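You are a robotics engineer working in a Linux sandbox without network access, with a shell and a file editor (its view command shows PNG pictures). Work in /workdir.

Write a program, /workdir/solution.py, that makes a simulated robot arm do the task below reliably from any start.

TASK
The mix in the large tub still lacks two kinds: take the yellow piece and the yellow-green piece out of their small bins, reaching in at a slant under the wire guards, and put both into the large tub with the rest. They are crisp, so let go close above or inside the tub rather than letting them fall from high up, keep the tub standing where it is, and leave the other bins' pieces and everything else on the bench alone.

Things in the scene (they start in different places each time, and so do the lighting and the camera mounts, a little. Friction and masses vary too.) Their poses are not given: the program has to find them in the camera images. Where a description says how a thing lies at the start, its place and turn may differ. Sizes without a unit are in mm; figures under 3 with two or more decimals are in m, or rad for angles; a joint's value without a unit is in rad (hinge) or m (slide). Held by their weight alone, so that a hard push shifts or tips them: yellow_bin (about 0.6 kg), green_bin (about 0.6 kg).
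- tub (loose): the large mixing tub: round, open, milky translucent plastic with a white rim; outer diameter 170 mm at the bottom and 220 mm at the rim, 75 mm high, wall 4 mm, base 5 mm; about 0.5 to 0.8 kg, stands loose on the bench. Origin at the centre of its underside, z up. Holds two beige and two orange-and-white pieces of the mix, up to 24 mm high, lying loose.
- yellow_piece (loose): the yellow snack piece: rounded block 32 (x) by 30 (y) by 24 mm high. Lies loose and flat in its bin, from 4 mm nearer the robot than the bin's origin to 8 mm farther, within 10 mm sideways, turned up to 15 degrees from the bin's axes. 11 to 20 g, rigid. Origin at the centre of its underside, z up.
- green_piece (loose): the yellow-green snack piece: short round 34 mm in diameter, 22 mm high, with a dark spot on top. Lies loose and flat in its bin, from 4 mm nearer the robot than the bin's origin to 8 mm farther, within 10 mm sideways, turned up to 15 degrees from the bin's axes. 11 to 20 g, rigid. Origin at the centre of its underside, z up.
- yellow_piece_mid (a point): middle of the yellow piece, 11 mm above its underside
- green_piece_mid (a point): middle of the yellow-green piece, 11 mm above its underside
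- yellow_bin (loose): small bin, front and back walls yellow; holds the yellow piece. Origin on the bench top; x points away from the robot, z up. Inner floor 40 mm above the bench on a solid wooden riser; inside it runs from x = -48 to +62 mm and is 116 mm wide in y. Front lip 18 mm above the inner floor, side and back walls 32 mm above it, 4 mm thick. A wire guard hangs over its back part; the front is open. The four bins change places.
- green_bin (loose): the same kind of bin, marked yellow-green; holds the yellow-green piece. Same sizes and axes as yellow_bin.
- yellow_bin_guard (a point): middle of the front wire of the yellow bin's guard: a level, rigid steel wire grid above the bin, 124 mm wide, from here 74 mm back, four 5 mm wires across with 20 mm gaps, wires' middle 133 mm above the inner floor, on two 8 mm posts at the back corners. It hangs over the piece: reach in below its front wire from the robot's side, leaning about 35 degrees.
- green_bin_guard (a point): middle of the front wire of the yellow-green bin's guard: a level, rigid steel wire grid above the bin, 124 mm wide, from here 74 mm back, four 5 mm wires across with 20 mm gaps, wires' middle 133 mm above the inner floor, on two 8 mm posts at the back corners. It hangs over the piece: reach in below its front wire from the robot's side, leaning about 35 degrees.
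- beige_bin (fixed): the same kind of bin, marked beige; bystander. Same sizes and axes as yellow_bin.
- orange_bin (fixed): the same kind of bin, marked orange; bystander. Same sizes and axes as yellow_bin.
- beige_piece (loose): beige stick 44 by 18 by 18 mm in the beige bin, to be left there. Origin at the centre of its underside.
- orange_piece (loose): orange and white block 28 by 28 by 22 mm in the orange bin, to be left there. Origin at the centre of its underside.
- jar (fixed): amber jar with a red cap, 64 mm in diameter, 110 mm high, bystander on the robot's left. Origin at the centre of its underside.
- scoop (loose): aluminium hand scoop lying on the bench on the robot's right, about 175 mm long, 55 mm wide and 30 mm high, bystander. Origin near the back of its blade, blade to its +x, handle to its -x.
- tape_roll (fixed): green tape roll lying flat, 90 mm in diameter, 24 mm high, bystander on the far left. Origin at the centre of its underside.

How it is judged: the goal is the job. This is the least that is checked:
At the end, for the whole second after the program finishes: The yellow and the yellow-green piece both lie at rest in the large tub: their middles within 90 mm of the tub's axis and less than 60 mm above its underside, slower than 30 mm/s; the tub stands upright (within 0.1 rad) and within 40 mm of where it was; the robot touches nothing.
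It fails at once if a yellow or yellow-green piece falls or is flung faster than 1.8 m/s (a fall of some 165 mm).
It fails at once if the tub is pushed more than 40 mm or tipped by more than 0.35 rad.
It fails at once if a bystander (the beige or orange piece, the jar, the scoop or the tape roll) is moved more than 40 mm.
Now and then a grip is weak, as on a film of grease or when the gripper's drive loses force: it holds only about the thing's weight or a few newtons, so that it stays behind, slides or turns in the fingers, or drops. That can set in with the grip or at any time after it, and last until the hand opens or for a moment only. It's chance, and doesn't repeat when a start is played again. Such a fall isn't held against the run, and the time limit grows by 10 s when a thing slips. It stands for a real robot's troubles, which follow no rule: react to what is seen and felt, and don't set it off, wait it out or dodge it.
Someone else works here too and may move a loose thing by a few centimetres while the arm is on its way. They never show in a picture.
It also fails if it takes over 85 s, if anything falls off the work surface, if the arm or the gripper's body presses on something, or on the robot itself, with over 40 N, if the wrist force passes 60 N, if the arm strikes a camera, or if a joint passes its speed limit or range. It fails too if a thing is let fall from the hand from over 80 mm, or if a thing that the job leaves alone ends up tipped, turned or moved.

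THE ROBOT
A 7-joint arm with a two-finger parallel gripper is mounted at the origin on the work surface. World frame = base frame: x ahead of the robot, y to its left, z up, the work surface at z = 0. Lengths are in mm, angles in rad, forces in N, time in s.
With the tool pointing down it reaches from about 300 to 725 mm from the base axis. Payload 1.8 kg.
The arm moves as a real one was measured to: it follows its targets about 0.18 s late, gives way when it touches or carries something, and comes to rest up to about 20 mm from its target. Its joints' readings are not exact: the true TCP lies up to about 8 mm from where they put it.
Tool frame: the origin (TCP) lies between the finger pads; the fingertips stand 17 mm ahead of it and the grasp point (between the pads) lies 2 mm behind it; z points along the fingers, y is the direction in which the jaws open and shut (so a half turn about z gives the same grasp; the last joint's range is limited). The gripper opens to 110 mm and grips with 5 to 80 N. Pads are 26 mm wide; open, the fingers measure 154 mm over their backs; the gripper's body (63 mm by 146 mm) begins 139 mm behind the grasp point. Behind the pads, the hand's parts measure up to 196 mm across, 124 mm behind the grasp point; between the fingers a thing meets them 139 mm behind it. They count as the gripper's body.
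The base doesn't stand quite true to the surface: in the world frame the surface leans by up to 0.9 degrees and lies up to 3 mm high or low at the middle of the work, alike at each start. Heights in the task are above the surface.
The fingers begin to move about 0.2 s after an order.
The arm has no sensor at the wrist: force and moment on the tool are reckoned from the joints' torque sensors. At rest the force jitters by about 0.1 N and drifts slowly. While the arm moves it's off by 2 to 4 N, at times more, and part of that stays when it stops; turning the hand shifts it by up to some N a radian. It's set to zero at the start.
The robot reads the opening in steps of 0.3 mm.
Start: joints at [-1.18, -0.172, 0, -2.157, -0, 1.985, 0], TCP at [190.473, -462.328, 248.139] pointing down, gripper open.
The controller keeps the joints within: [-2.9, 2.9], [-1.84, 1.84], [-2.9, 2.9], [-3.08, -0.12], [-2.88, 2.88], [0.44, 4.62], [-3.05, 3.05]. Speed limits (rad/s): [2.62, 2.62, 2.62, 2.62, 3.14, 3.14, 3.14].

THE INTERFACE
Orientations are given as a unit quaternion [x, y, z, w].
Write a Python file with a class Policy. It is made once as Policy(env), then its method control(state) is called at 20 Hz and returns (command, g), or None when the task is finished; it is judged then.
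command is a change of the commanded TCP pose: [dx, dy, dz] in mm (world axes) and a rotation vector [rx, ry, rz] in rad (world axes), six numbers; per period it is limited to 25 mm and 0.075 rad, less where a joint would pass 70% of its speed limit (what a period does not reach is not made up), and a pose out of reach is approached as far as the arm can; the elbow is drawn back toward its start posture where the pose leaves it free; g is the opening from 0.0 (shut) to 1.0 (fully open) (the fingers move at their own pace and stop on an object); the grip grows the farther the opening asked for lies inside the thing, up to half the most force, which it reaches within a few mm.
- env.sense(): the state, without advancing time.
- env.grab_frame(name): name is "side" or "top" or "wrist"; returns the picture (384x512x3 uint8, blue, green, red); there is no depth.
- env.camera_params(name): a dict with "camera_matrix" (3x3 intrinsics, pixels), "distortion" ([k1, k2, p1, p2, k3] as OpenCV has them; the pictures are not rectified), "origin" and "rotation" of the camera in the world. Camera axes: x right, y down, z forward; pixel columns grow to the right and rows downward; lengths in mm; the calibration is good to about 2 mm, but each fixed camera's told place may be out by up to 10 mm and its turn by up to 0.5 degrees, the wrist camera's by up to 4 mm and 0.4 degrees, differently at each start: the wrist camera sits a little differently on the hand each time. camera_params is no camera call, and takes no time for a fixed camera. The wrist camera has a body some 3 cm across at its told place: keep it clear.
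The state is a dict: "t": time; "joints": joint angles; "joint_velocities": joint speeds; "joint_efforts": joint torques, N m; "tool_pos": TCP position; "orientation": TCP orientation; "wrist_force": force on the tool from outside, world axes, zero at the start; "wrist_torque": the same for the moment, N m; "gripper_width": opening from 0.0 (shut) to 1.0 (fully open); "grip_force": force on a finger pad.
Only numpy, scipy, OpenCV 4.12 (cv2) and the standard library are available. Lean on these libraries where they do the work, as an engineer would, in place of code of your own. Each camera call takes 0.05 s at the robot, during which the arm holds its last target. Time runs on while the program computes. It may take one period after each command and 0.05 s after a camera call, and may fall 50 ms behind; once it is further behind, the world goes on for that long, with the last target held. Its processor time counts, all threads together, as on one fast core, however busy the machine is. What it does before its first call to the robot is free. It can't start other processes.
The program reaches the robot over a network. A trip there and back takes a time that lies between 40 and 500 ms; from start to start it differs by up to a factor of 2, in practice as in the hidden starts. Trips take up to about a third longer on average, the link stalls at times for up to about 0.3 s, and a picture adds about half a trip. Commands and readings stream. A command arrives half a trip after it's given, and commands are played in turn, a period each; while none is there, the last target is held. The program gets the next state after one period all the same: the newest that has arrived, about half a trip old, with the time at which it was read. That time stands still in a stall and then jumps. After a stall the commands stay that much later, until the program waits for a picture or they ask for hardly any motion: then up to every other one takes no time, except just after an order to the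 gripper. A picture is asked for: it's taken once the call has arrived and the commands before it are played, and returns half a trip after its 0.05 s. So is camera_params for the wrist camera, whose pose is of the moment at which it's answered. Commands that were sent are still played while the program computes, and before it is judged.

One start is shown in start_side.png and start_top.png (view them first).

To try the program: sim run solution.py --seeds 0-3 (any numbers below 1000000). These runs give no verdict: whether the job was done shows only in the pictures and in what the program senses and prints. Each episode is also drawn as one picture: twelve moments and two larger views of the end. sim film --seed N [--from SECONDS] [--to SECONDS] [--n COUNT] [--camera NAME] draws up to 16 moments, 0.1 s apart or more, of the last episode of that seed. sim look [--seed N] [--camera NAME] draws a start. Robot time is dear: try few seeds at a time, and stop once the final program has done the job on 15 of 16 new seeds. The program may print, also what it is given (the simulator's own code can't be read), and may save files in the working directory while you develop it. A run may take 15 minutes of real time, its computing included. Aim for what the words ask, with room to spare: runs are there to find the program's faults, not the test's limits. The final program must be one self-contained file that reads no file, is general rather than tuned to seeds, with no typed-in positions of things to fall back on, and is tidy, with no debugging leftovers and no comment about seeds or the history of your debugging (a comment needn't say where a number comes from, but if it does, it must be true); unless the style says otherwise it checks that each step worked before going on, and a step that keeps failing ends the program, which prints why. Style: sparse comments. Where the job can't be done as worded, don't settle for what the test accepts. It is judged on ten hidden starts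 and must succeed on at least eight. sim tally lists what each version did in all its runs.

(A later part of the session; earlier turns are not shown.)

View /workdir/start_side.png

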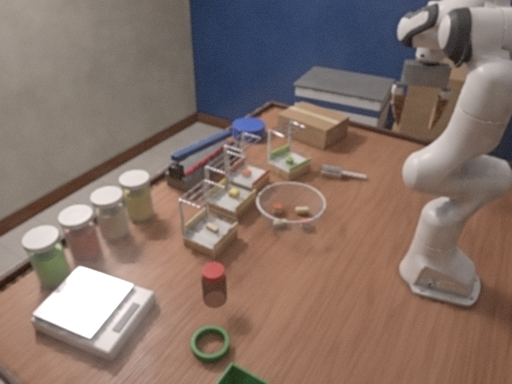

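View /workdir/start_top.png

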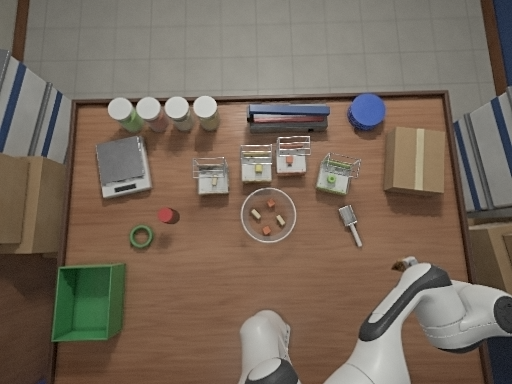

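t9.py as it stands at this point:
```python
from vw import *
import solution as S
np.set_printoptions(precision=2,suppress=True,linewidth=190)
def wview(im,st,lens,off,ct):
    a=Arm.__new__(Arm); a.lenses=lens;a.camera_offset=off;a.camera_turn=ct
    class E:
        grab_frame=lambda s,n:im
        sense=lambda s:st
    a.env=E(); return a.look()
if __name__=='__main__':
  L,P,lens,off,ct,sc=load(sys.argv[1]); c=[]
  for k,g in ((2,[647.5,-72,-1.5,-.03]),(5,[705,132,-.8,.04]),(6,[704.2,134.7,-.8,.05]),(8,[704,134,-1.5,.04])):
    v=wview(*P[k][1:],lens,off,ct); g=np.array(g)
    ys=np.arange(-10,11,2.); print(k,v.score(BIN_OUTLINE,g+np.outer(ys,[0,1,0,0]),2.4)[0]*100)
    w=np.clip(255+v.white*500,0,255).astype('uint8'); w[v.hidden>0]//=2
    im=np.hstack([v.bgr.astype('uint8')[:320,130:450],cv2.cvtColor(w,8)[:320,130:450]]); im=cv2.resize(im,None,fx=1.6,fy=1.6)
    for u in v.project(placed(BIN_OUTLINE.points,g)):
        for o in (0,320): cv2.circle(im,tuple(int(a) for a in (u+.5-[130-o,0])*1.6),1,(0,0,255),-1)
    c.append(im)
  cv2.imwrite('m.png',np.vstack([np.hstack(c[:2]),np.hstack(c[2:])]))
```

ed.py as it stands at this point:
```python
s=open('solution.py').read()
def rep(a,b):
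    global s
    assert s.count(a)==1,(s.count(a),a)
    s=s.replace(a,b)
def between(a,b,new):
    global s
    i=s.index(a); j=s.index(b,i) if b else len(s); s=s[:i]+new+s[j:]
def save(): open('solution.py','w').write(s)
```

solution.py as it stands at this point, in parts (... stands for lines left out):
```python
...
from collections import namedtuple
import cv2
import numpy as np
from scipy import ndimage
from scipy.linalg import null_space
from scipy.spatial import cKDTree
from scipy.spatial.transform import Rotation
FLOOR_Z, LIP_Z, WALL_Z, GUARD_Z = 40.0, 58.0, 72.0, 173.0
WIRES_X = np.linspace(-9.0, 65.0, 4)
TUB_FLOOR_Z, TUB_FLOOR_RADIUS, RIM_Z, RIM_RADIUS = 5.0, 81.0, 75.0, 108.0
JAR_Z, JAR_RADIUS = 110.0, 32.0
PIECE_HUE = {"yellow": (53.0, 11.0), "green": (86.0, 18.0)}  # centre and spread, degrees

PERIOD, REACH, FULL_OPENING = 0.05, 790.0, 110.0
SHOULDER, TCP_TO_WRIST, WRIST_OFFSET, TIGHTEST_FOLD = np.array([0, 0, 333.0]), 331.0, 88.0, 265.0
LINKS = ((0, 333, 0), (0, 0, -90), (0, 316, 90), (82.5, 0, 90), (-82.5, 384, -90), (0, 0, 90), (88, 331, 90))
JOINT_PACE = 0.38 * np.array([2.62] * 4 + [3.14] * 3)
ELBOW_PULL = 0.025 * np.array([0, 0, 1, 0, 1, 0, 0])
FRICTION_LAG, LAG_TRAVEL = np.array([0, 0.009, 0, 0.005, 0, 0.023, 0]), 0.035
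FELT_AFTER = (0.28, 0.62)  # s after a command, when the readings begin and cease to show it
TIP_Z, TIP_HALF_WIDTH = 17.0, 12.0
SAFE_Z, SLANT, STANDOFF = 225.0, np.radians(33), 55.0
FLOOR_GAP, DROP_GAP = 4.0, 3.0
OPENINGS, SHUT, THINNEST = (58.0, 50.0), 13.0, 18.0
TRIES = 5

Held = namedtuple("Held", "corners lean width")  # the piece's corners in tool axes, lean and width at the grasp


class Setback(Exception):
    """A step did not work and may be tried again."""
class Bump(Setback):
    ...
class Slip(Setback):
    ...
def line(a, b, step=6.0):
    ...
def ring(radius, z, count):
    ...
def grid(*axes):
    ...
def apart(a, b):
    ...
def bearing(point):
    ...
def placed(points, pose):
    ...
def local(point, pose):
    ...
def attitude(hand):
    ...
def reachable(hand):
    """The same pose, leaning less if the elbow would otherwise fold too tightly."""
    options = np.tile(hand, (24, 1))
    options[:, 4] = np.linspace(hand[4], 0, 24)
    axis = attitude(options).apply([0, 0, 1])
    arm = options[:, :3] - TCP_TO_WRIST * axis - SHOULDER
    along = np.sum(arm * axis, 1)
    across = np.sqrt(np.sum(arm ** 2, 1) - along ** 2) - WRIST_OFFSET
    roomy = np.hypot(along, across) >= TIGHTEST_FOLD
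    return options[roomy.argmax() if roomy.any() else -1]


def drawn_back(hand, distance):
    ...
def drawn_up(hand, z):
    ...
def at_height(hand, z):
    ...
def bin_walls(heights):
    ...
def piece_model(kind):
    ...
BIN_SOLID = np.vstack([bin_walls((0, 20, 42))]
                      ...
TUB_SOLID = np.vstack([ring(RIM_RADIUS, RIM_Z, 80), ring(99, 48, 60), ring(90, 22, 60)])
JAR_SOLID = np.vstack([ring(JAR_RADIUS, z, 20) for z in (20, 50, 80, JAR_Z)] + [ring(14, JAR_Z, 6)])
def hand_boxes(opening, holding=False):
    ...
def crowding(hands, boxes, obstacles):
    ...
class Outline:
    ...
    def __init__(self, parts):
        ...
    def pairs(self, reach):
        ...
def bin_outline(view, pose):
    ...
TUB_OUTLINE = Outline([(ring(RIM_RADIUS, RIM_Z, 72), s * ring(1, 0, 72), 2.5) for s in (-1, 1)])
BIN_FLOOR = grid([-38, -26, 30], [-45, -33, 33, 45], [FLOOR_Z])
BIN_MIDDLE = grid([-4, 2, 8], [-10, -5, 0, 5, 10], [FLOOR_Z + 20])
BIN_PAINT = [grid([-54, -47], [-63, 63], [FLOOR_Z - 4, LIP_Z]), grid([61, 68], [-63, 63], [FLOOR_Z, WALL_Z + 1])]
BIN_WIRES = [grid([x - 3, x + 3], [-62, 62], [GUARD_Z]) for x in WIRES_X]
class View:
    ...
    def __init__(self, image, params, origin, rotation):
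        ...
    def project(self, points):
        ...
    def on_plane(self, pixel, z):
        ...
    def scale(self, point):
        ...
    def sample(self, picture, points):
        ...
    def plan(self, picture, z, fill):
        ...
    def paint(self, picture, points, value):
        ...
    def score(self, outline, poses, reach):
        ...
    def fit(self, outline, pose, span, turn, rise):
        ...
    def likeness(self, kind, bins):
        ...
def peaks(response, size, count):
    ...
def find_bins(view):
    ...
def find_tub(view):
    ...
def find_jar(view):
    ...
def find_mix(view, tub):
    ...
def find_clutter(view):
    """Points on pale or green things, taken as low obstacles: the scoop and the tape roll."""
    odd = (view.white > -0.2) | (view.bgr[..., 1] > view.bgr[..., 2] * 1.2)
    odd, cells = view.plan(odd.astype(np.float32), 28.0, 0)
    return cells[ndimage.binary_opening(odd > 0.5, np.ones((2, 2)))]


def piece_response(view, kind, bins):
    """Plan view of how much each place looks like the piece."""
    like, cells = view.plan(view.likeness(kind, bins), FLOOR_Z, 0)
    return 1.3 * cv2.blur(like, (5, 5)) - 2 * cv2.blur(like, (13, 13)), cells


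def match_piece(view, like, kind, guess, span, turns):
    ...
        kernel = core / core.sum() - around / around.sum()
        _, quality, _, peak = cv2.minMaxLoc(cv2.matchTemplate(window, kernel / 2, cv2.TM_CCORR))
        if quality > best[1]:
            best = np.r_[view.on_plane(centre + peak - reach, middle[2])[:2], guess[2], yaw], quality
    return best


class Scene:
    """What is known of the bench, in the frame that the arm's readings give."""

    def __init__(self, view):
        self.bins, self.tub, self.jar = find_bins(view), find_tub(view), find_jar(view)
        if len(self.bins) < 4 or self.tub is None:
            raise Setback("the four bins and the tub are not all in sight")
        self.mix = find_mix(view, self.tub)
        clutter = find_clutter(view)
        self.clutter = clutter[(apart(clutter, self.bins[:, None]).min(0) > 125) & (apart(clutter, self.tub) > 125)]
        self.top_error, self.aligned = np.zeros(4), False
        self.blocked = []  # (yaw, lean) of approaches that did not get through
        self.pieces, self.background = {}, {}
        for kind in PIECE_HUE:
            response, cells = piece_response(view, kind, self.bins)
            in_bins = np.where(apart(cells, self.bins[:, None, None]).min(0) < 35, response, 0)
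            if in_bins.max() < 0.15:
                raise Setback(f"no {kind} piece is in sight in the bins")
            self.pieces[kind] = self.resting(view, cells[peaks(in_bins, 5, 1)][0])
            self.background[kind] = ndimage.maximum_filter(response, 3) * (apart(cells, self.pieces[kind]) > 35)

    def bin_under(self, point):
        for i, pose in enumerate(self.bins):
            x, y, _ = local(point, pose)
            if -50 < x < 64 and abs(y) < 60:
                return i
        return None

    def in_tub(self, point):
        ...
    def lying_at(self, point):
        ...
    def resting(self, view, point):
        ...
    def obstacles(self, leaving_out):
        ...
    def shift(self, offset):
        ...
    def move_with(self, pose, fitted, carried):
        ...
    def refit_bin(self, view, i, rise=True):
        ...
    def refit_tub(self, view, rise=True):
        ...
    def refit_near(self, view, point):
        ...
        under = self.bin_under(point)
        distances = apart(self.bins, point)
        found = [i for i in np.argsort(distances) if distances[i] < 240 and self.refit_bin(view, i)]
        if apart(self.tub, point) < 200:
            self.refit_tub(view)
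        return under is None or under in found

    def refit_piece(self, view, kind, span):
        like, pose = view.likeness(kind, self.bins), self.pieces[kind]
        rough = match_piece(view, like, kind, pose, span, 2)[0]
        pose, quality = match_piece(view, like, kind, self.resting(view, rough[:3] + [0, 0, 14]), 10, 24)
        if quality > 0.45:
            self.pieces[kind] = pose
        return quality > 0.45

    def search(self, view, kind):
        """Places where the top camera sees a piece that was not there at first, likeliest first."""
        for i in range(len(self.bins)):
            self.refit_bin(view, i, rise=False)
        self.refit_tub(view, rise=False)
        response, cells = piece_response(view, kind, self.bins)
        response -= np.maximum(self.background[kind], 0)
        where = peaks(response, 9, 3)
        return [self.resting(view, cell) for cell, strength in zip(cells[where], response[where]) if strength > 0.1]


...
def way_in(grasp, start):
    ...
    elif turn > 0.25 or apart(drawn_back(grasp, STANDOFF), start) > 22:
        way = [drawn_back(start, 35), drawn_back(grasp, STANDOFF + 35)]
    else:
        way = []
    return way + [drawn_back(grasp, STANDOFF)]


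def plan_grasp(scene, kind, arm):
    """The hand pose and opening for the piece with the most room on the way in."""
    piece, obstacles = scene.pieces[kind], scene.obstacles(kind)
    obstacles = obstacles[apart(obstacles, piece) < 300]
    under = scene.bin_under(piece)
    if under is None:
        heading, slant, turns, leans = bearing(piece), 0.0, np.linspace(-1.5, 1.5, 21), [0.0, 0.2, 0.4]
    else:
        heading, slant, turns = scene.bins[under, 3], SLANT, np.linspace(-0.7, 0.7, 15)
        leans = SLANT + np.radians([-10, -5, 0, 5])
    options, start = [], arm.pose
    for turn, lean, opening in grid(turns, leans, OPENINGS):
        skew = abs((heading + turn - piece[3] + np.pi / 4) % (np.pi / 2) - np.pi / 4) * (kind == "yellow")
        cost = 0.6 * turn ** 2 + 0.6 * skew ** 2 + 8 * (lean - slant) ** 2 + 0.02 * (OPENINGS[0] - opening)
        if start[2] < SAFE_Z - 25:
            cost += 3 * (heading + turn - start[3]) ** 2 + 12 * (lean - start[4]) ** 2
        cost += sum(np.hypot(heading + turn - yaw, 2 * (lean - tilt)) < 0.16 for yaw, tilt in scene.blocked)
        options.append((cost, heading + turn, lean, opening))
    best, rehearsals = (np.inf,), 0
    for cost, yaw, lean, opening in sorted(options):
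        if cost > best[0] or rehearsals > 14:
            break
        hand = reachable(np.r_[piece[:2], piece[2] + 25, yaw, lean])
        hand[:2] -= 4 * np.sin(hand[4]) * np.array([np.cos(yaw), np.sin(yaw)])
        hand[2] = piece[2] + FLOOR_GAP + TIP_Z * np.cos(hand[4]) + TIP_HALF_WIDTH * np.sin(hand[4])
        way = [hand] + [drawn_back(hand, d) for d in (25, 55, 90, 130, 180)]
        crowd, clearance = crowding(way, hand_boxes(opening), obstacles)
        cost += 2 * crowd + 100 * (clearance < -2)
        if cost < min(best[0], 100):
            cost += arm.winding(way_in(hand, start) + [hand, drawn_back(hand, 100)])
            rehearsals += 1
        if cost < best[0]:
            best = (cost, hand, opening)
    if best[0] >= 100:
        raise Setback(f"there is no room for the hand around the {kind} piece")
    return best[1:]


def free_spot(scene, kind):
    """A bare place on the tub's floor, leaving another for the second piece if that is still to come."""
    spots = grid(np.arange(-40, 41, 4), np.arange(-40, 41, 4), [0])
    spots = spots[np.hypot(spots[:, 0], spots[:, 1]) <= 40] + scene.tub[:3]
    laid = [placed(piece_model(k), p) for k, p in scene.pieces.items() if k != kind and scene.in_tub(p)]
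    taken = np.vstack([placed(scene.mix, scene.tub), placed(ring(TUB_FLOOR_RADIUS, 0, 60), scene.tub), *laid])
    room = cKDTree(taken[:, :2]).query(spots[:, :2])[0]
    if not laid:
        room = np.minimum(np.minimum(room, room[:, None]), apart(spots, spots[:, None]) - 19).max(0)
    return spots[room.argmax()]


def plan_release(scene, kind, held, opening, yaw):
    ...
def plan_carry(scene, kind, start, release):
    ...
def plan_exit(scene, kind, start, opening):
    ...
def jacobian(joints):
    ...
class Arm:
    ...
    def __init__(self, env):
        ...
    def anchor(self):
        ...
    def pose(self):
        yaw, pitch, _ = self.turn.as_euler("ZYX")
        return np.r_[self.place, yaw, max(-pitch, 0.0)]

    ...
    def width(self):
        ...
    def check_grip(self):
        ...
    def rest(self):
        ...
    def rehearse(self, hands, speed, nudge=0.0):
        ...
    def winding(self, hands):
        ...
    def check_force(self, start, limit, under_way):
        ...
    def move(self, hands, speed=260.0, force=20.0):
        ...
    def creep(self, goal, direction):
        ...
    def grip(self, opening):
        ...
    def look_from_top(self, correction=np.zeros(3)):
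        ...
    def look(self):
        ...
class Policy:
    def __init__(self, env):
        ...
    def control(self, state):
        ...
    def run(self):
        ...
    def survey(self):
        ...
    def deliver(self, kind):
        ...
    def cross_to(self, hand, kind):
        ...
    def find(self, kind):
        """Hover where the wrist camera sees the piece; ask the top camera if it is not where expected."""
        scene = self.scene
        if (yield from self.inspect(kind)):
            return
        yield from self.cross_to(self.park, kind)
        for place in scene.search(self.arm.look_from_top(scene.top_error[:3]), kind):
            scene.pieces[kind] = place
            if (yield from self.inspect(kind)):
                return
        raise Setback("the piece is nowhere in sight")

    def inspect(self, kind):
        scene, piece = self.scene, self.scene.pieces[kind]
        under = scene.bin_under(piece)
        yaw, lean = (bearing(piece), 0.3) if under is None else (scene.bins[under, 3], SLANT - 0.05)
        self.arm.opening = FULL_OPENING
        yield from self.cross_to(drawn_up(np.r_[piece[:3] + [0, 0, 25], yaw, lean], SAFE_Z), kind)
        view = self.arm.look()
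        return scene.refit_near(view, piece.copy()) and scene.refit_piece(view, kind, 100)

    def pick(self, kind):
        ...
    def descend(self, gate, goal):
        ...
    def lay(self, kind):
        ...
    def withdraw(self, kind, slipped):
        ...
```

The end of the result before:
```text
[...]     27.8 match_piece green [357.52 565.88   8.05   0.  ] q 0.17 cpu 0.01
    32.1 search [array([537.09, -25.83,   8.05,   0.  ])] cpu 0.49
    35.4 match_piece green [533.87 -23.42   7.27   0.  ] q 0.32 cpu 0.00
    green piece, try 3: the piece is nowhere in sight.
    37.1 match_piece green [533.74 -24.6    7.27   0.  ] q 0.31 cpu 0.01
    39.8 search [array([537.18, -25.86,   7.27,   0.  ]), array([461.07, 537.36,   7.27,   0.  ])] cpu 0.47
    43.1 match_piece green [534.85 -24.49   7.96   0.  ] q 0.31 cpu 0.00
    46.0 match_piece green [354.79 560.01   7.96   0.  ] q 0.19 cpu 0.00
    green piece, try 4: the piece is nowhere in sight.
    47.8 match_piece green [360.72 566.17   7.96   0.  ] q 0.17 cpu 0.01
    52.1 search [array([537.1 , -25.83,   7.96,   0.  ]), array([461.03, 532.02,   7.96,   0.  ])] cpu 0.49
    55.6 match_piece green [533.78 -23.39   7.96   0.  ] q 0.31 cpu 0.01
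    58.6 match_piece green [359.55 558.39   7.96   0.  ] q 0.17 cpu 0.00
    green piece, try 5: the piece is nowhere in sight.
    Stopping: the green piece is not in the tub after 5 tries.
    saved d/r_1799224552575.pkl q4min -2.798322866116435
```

```bash
cd /workdir; cat > t16.py <<'E'
from t9 import *
c=[]
for fn,kind,ts in (('d/r_1799224454561.pkl','yellow',(15.8,21.9)),('d/r_1799224347769.pkl','yellow',(15.8,24.7)),('d/r_1799224552575.pkl','green',(16.6,22.9)),('d/r_1799224346935.pkl','yellow',(18.5,31.6))):
    L,P,lens,off,ct,sc=load(fn); r=[]
    for t in ts:
        n,im,st=min(P,key=lambda p:abs(p[2]['t']-t)); v=wview(im,st,lens,off,ct); like=v.likeness(kind,sc['bins'])
        l=cv2.cvtColor((np.nan_to_num(like,nan=.3)*255).astype('uint8'),8); r+=[v.bgr.astype('uint8'),l]
    c.append(np.hstack(r))
cv2.imwrite('m.png',np.vstack(c))
E
python3 t16.py; grep -A22 "10.2 INJECT" o2.txt | cut -c1-170;  grep -A12 "10.0 INJECT" o2.txt | cut -c1-170
```

View /workdir/m.png

```text
    10.2 INJECT drop at [604.98   8.16 127.04]
    yellow piece, try 1: the piece slipped from the fingers.
    13.6   move [412.97  92.06 225.     0.57   0.35] err [ 5.6  -0.8   2.4   0.    0.02] dFmax 1.6 dF [ 1.58 -0.38 -0.36] w 43.9 gf 0.0 q4 -2.78
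    15.4   move [437.18  71.83 225.     0.16   0.3 ] err [-6.82 -0.54 -5.2  -0.   -0.01] dFmax 2.7 dF [-0.53 -0.78  1.04] w 109.9 gf 0.0 q4 -2.72
    15.8 fit tub [436.99 142.03   5.29   0.  ] d [ 0.73 -3.96  4.49  0.  ] s 0.18 seen 0.67 cpu 0.05
    15.8 match_piece yellow [511.94  49.66   5.29   0.52] q 0.29 cpu 0.06
    18.6   move [ 189.6  -460.22  250.     -1.18    0.  ] err [ 1.91 -0.33 -3.28  0.01  0.  ] dFmax 4.1 dF [-2.75 -0.52 -1.19] w 109.9 gf 0.0 q4 -2.16
    18.6 search [array([511.98,  49.73,   5.29,   0.  ]), array([852.45, 552.82,   5.29,   0.  ])] cpu 0.45
    21.6   move [452.03  43.91 225.     0.1    0.3 ] err [  2.51 -10.96   6.75  -0.05   0.02] dFmax 4.1 dF [0.87 1.69 0.64] w 109.9 gf 0.0 q4 -2.68
    21.9 fit bin [649.47  -2.08   6.1   -0.02] d [0.52 0.49 6.   0.02] s 0.26 seen 0.40 cpu 0.13
    21.9 fit bin [633.16 151.01   5.98   0.13] d [-2.59 -2.75  4.48 -0.03] s 0.24 seen 0.47 cpu 0.12
    21.9 fit tub [436.36 142.04   6.67   0.  ] d [ 0.47 -3.74  1.38  0.  ] s 0.17 seen 0.57 cpu 0.05
    21.9 match_piece yellow [511.86  48.56   6.67   0.79] q 0.42 cpu 0.05
    26.4   move [801.92 520.05 225.     0.58   0.3 ] err [-49.07 -34.52 -26.92   0.     0.04] dFmax 9.4 dF [ 1.95  0.93 -4.09] w 109.9 gf 0.0 q4 -0.44
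    26.8 match_piece yellow [720.72 569.78   6.67   0.65] q 0.21 cpu 0.05
    yellow piece, try 2: the piece is nowhere in sight.
    28.6   move [745.7  480.11 225.     0.58   0.34] err [-2.4   0.58 -1.97  0.   -0.01] dFmax 2.9 dF [-1.97 -0.09  1.88] w 109.9 gf 0.0 q4 -0.61
    30.7   move [801.92 520.05 225.     0.58   0.3 ] err [-51.71 -33.48  -8.39   0.     0.04] dFmax 4.4 dF [ 2.16  0.71 -3.54] w 109.9 gf 0.0 q4 -0.44
    31.0 match_piece yellow [716.83 577.17   6.67   0.65] q 0.21 cpu 0.06
    36.1   move [ 189.6  -460.22  250.     -1.18    0.  ] err [ -4.21 -17.06  13.92  -0.02   0.03] dFmax 8.3 dF [-2.9  -1.77  4.53] w 109.9 gf 0.0 q4 -2.12
    36.1 search [array([511.84,  49.75,   6.67,   0.  ]), array([851.96, 552.3 ,   6.67,   0.  ])] cpu 0.37
    39.2   move [452.32  43.96 225.     0.1    0.3 ] err [-5.34 -3.51 -4.25  0.   -0.04] dFmax 4.3 dF [-0.85 -0.55  1.67] w 109.9 gf 0.0 q4 -2.66
    39.7 fit tub [436.66 142.26   5.88   0.  ] d [ 0.7  -3.18 -0.79  0.  ] s 0.18 seen 0.63 cpu 0.05
    10.0 INJECT drop at [ 653.27 -185.97   99.06]
    yellow piece, try 1: the piece slipped from the fingers.
    14.1   move [ 515.26 -108.01  225.     -0.16    0.56] err [-8.02  4.22 -8.01  0.   -0.03] dFmax 2.6 dF [ 1.85 -0.48 -0.28] w 43.9 gf 0.0 q4 -2.76
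    15.5   move [ 539.74 -136.85  225.     -0.25    0.3 ] err [-1.09  5.25 -6.66  0.    0.  ] dFmax 3.6 dF [0.18 0.41 0.47] w 109.9 gf 0.0 q4 -2.40
    15.8 fit bin [ 663.43 -187.78    1.44    0.09] d [-1.43 -1.75  4.44 -0.01] s 0.24 seen 0.79 cpu 0.11
    15.8 fit bin [656.32 -35.18  -2.09   0.02] d [ 4.31 -0.87 -4.47  0.01] s 0.19 seen 1.00 cpu 0.11
    15.8 match_piece yellow [575.74 -41.71  -3.     3.01] q 0.21 cpu 0.05
    18.4   move [ 189.6  -460.21  250.     -1.18    0.  ] err [ 0.09 -2.21  1.11 -0.    0.  ] dFmax 3.8 dF [-0.38  0.95  0.18] w 109.9 gf 0.0 q4 -2.15
    18.4 search [array([ 706.18, -177.55,   41.44,    0.  ])] cpu 0.46
    21.3   move [ 614.53 -186.02  225.      0.09    0.53] err [  1.42 -11.15   3.24  -0.03   0.01] dFmax 3.6 dF [-1.44 -1.62 -0.81] w 109.9 gf 0.0 q4 -2.28
    21.5 fit bin [ 664.19 -188.59   -4.44    0.1 ] d [ 1.85 -1.21 -5.88  0.01] s 0.19 seen 1.00 cpu 0.14
    21.5 fit bin [657.76 -32.3   -8.23   0.02] d [ 2.58  2.89 -6.14  0.01] s 0.15 seen 0.80 cpu 0.11
    21.5 match_piece yellow [ 704.05 -177.87   35.56    0.92] q 0.45 cpu 0.05
```

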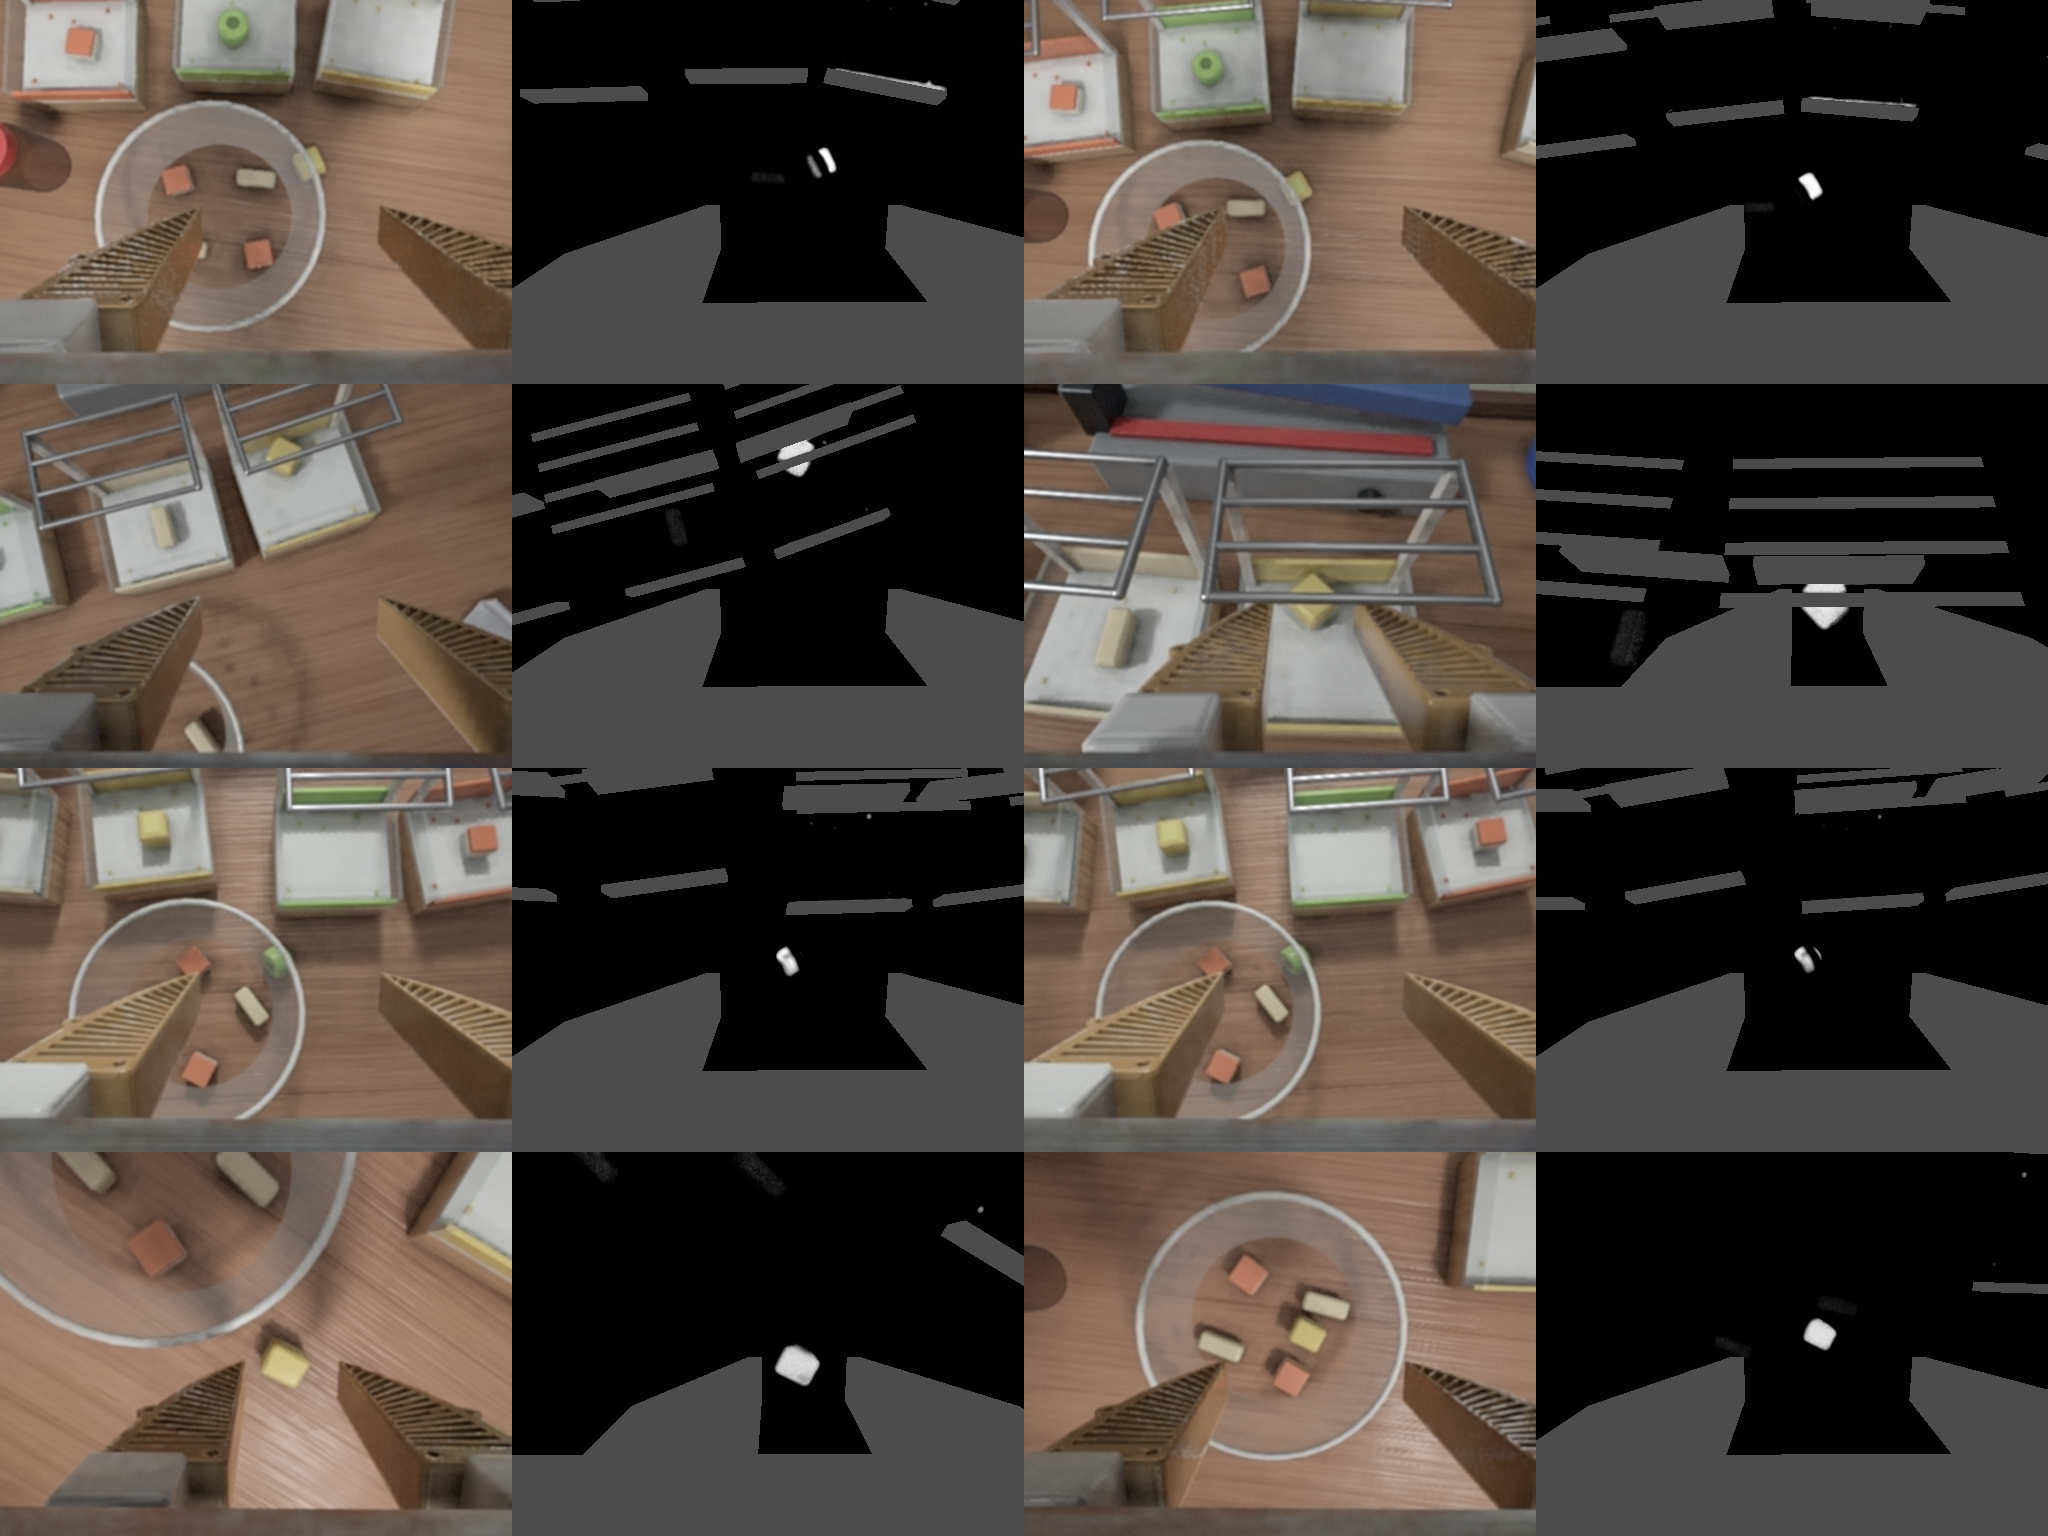

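```bash
cd /workdir; python3 - <<'E'
from ed import *
between('def piece_response','class Scene','''def piece_response(view, like):
    """Plan view of how much each place within reach looks like a piece."""
    like, cells = view.plan(like, FLOOR_Z, 0)
    response = 1.3 * cv2.blur(like, (5, 5)) - 2 * cv2.blur(like, (13, 13))
    return response * (np.hypot(cells[..., 0], cells[..., 1]) < REACH), cells


def match_piece(view, like, kind, guess, span, yaws):
    """Slide the piece's silhouette over a colour map near a guess: (pose, quality from 0 to 1)."""
    middle, scale = guess[:3] + [0, 0, 12], view.scale(guess)
    half, reach = int(36 * scale) + 2, int(span * scale) + 1
    centre = view.project(middle)
    window = cv2.getRectSubPix(np.pad(like, 1), (2 * (half + reach) + 1,) * 2, (centre + 1).tolist())
    best = (guess, 0.0)
    for yaw in yaws if kind == "yellow" else [0.0]:
        corners = view.project(placed(piece_model(kind), np.r_[guess[:3], yaw])) - centre + half
        shape = np.zeros((2 * half + 1,) * 2, np.float32)
        cv2.fillConvexPoly(shape, cv2.convexHull(np.round(corners * 8).astype(np.int32)), 1, shift=3)
        core = cv2.GaussianBlur(shape, (0, 0), 1.5 * scale)
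        around = (cv2.GaussianBlur(shape, (0, 0), 5 * scale) > 0.05) * (1 - core)
        kernel = core / core.sum() - around / around.sum()
        _, quality, _, peak = cv2.minMaxLoc(cv2.matchTemplate(window, kernel, cv2.TM_CCORR))
        if quality > best[1]:
            best = np.r_[view.on_plane(centre + peak - reach, middle[2])[:2], guess[2], yaw], quality
    return best


''')
rep('''            response, cells = piece_response(view, kind, self.bins)
            in_bins''','''            like = np.nan_to_num(view.likeness(kind, self.bins))
            response, cells = piece_response(view, like)
            in_bins''')
between('            self.background[kind] =','    def bin_under','''            view.paint(like, placed(2 * piece_model(kind), self.pieces[kind]), 0)
            self.background[kind] = cv2.dilate(like, None)

''')
between('    def refit_piece','    def search','''    def refit_piece(self, view, kind, span):
        like = view.likeness(kind, self.bins)
        rough, quality = match_piece(view, np.nan_to_num(like), kind, self.pieces[kind], span, [0, np.pi / 4])
        if quality < 0.16 or np.hypot(*rough[:2]) > REACH:
            return False
        if apart(rough, self.tub) > TUB_FLOOR_RADIUS:
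            pixels = view.project(placed(ring(RIM_RADIUS - 4, RIM_Z, 60), self.tub)).astype(np.int32)
            rim = cv2.polylines(np.zeros_like(view.hidden), [pixels], True, 1, int(14 * view.scale(self.tub)))
            like[(rim > 0) & (like < 0.4)] = np.nan
        guess, yaws = self.resting(view, rough[:3] + [0, 0, 14]), np.arange(24) * np.pi / 24
        self.pieces[kind] = match_piece(view, np.nan_to_num(like, nan=0.4), kind, guess, 12, yaws)[0]
        return True

''')
rep('''        response, cells = piece_response(view, kind, self.bins)
        response -= np.maximum(self.background[kind], 0)
        where = peaks(response, 9, 3)
''','''        new = np.maximum(np.nan_to_num(view.likeness(kind, self.bins)) - self.background[kind], 0)
        response, cells = piece_response(view, new)
        where = peaks(response, 9, 2)
''')
rep("if strength > 0.1]","if strength > 0.06]")
rep("return np.r_[self.place, yaw, max(-pitch, 0.0)]","return np.r_[self.place, yaw, -pitch]")
rep("leaning less if the elbow would otherwise fold too tightly","leaning less if the elbow would otherwise fold too tightly or stretch too far")
rep("    roomy = np.hypot(along, across) >= TIGHTEST_FOLD\n","    span = np.hypot(along, across)\n    roomy = (span >= WRIST_SPAN[0]) & (span <= WRIST_SPAN[1])\n")
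rep("WRIST_OFFSET, TIGHTEST_FOLD = np.array([0, 0, 333.0]), 331.0, 88.0, 265.0","WRIST_OFFSET = np.array([0, 0, 333.0]), 331.0, 88.0\nWRIST_SPAN = (265.0, 690.0)  # usable distances from shoulder to wrist")
between('def plan_grasp','def free_spot','''def grasp_options(scene, kind, start):
    """Rows of (cost, yaw, lean, opening, sideways shift), the most natural first."""
    piece, under = scene.pieces[kind], scene.bin_under(scene.pieces[kind])
    if under is None:
        heading, slant, turns, leans = bearing(piece), 0.0, np.linspace(-1.5, 1.5, 21), np.linspace(-0.6, 0.6, 7)
    else:
        heading, slant, turns = scene.bins[under, 3], SLANT, np.linspace(-0.7, 0.7, 15)
        leans = SLANT + np.radians([-10, -5, 0, 5, 11])
    turn, lean, choice = grid(turns, leans, range(len(JAWS))).T
    yaw, (opening, shift, cost) = heading + turn, JAWS[choice.astype(int)].T
    if kind == "yellow":
        skew = np.abs((yaw - piece[3] + np.pi / 4) % (np.pi / 2) - np.pi / 4)
        cost += 0.6 * skew ** 2 + 2 * (opening - 2 * np.abs(shift) < 35 + 14 * skew)
    cost += (0.6 * turn ** 2 + 8 * (lean - slant) ** 2) * (0.25 if under is None else 1)
    if start[2] < SAFE_Z - 25:
        cost += 3 * (yaw - start[3]) ** 2 + 12 * (lean - start[4]) ** 2
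    for tried_yaw, tried_lean in scene.blocked:
        cost += np.hypot(yaw - tried_yaw, 2 * (lean - tried_lean)) < 0.16
    return np.c_[cost, yaw, lean, opening, shift][np.argsort(cost)]


def plan_grasp(scene, kind, arm):
    """The hand pose and opening for the piece with the most room on the way in."""
    piece, obstacles, start = scene.pieces[kind], scene.obstacles(kind), arm.pose
    obstacles = obstacles[apart(obstacles, piece) < 260]
    best, rehearsals = (NO_ROOM, None, None), 0
    for cost, yaw, lean, opening, shift in grasp_options(scene, kind, start):
        if cost > best[0] or rehearsals > 12:
            break
        hand, boxes = reachable(np.r_[piece[:2], piece[2] + 25, yaw, lean]), hand_boxes(opening)
        height = FLOOR_GAP + TIP_Z * np.cos(hand[4]) + TIP_HALF_WIDTH * abs(np.sin(hand[4]))
        hand[:3] = placed(np.array([[-4 * np.sin(hand[4]), shift, height]]), np.r_[piece[:3], yaw])
        if cost + 2 * crowding([hand], boxes, obstacles)[0] >= best[0]:
            continue
        crowd, clearance = crowding([drawn_back(hand, d) for d in (0, 25, 55, 90, 130, 180)], boxes, obstacles)
        cost += 2 * crowd
        if cost < best[0] and clearance > -4:
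            cost += arm.winding(way_in(hand, start) + [hand, drawn_back(hand, 100)])
            rehearsals += 1
            best = min(best, (cost, hand, opening), key=lambda option: option[0])
    if best[1] is None:
        raise Setback(f"there is no room for the hand around the {kind} piece")
    return best[1:]


''')
rep("OPENINGS, SHUT, THINNEST = (58.0, 50.0), 13.0, 18.0\nTRIES = 5","JAWS = np.array([(58, 0, 0), (50, 0, 0.16), (50, -5, 0.7), (50, 5, 0.7), (42, 0, 1.2)])  # opening, shift, cost\nSHUT, THINNEST = 13.0, 18.0\nTRIES, NO_ROOM = 5, 25.0")
rep('''        for place in scene.search(self.arm.look_from_top(scene.top_error[:3]), kind):
            scene.pieces[kind] = place
            if (yield from self.inspect(kind)):
                return
''','''        last_seen = scene.pieces[kind]
        for place in scene.search(self.arm.look_from_top(scene.top_error[:3]), kind):
            scene.pieces[kind] = place
            if (yield from self.inspect(kind)):
                return
        scene.pieces[kind] = last_seen
''')
rep("scene.refit_piece(view, kind, 100)","scene.refit_piece(view, kind, 170)")
rep("        return scene.refit_near(view, piece.copy()) and scene.refit_piece(view, kind, 170)","""        if not (scene.refit_near(view, piece.copy()) and scene.refit_piece(view, kind, 170)):
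            return False
        if again and apart(scene.pieces[kind], piece) > 45:
            return (yield from self.inspect(kind, again=False))
        return True""")
rep("def inspect(self, kind):","def inspect(self, kind, again=True):")
save()
E
sed -i "s/a\[4\]==10/a[4]!=12 and f'rough q {r[1]:.2f} at {r[0]}' or a[4]==12/" mkdbg.py
grep -hE "fit (bin|tub)" o1.txt o2.txt | python3 -c "
import sys,re
for l in sys.stdin:
    d=[float(x) for x in re.search(r' d \[([^]]*)\]',l).group(1).split()]
    if (d[0]**2+d[1]**2)**.5>17: print(l,end='')"
cat > t17.py <<'E'
from t9 import *
import time
for fn,kind,t,g in (('d/r_1799224454561.pkl','yellow',15.8,(510,50)),('d/r_1799224347769.pkl','yellow',24.7,(704,-177)),('d/r_1799224552575.pkl','green',16.6,(533,-23)),('d/r_1799224346935.pkl','yellow',18.5,(362,-61))):
    L,P,lens,off,ct,sc=load(fn); S0=Scene.__new__(Scene); S0.__dict__=sc
    n,im,st=min(P,key=lambda p:abs(p[2]['t']-t)); v=wview(im,st,lens,off,ct); S0.pieces[kind]=S0.lying_at(np.array(g)); S0.blocked=[]
    print(S0.refit_piece(v,kind,100),S0.pieces[kind],apart(S0.pieces[kind],S0.tub))
    a=Arm.__new__(Arm); a.lag=np.zeros(7); a.state=min(P,key=lambda p:abs(p[2]['t']-15.8))[2]; a.anchor(); t0=time.process_time()
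    try:
        g,op=plan_grasp(S0,kind,a); print(g,op,crowding([drawn_back(g,d) for d in (0,25,55,90,130,180)],hand_boxes(op),S0.obstacles(kind)),time.process_time()-t0)
    except Setback as e: print(e,time.process_time()-t0)
E
OMP_NUM_THREADS=1 python3 t17.py
```

```text
    3.2 fit bin [ 695.98 -138.56   -2.3    -0.11] d [  5.38 -23.56  -2.3    0.02] s 0.14 seen 1.00 cpu 0.12
    3.2 fit bin [ 622.46 -303.63   -1.5     0.02] d [ 11.11 -14.38  -1.5    0.02] s 0.19 seen 1.00 cpu 0.13
    36.3 fit bin [694.38  27.48 -18.12  -0.36] d [ 16.29 -43.85 -14.41  -0.23] s 0.07 seen 0.44 cpu 0.12
    3.5 fit bin [ 683.37 -126.75   -5.2     0.1 ] d [ 11.47 -20.35  -5.2    0.03] s 0.15 seen 1.00 cpu 0.14
Traceback (most recent call last):
  File "/workdir/t17.py", line 5, in <module>
    n,im,st=min(P,key=lambda p:abs(p[2]['t']-t)); v=wview(im,st,lens,off,ct); S0.pieces[kind]=S0.lying_at(np.array(g)); S0.blocked=[]
                                                                                              ~~~~~~~~~~~^^^^^^^^^^^^^
  File "/workdir/solution.py", line 406, in lying_at
    under = self.bin_under(point)
  File "/workdir/solution.py", line 396, in bin_under
    x, y, _ = local(point, pose)
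              ~~~~~^^^^^^^^^^^^^
  File "/workdir/solution.py", line 83, in local
    return Rotation.from_euler("z", -pose[3]).apply(point[:3] - pose[:3])
                                                    ~~~~~~~~~~^~~~~~~~~~
ValueError: operands could not be broadcast together with shapes (2,) (3,)
```

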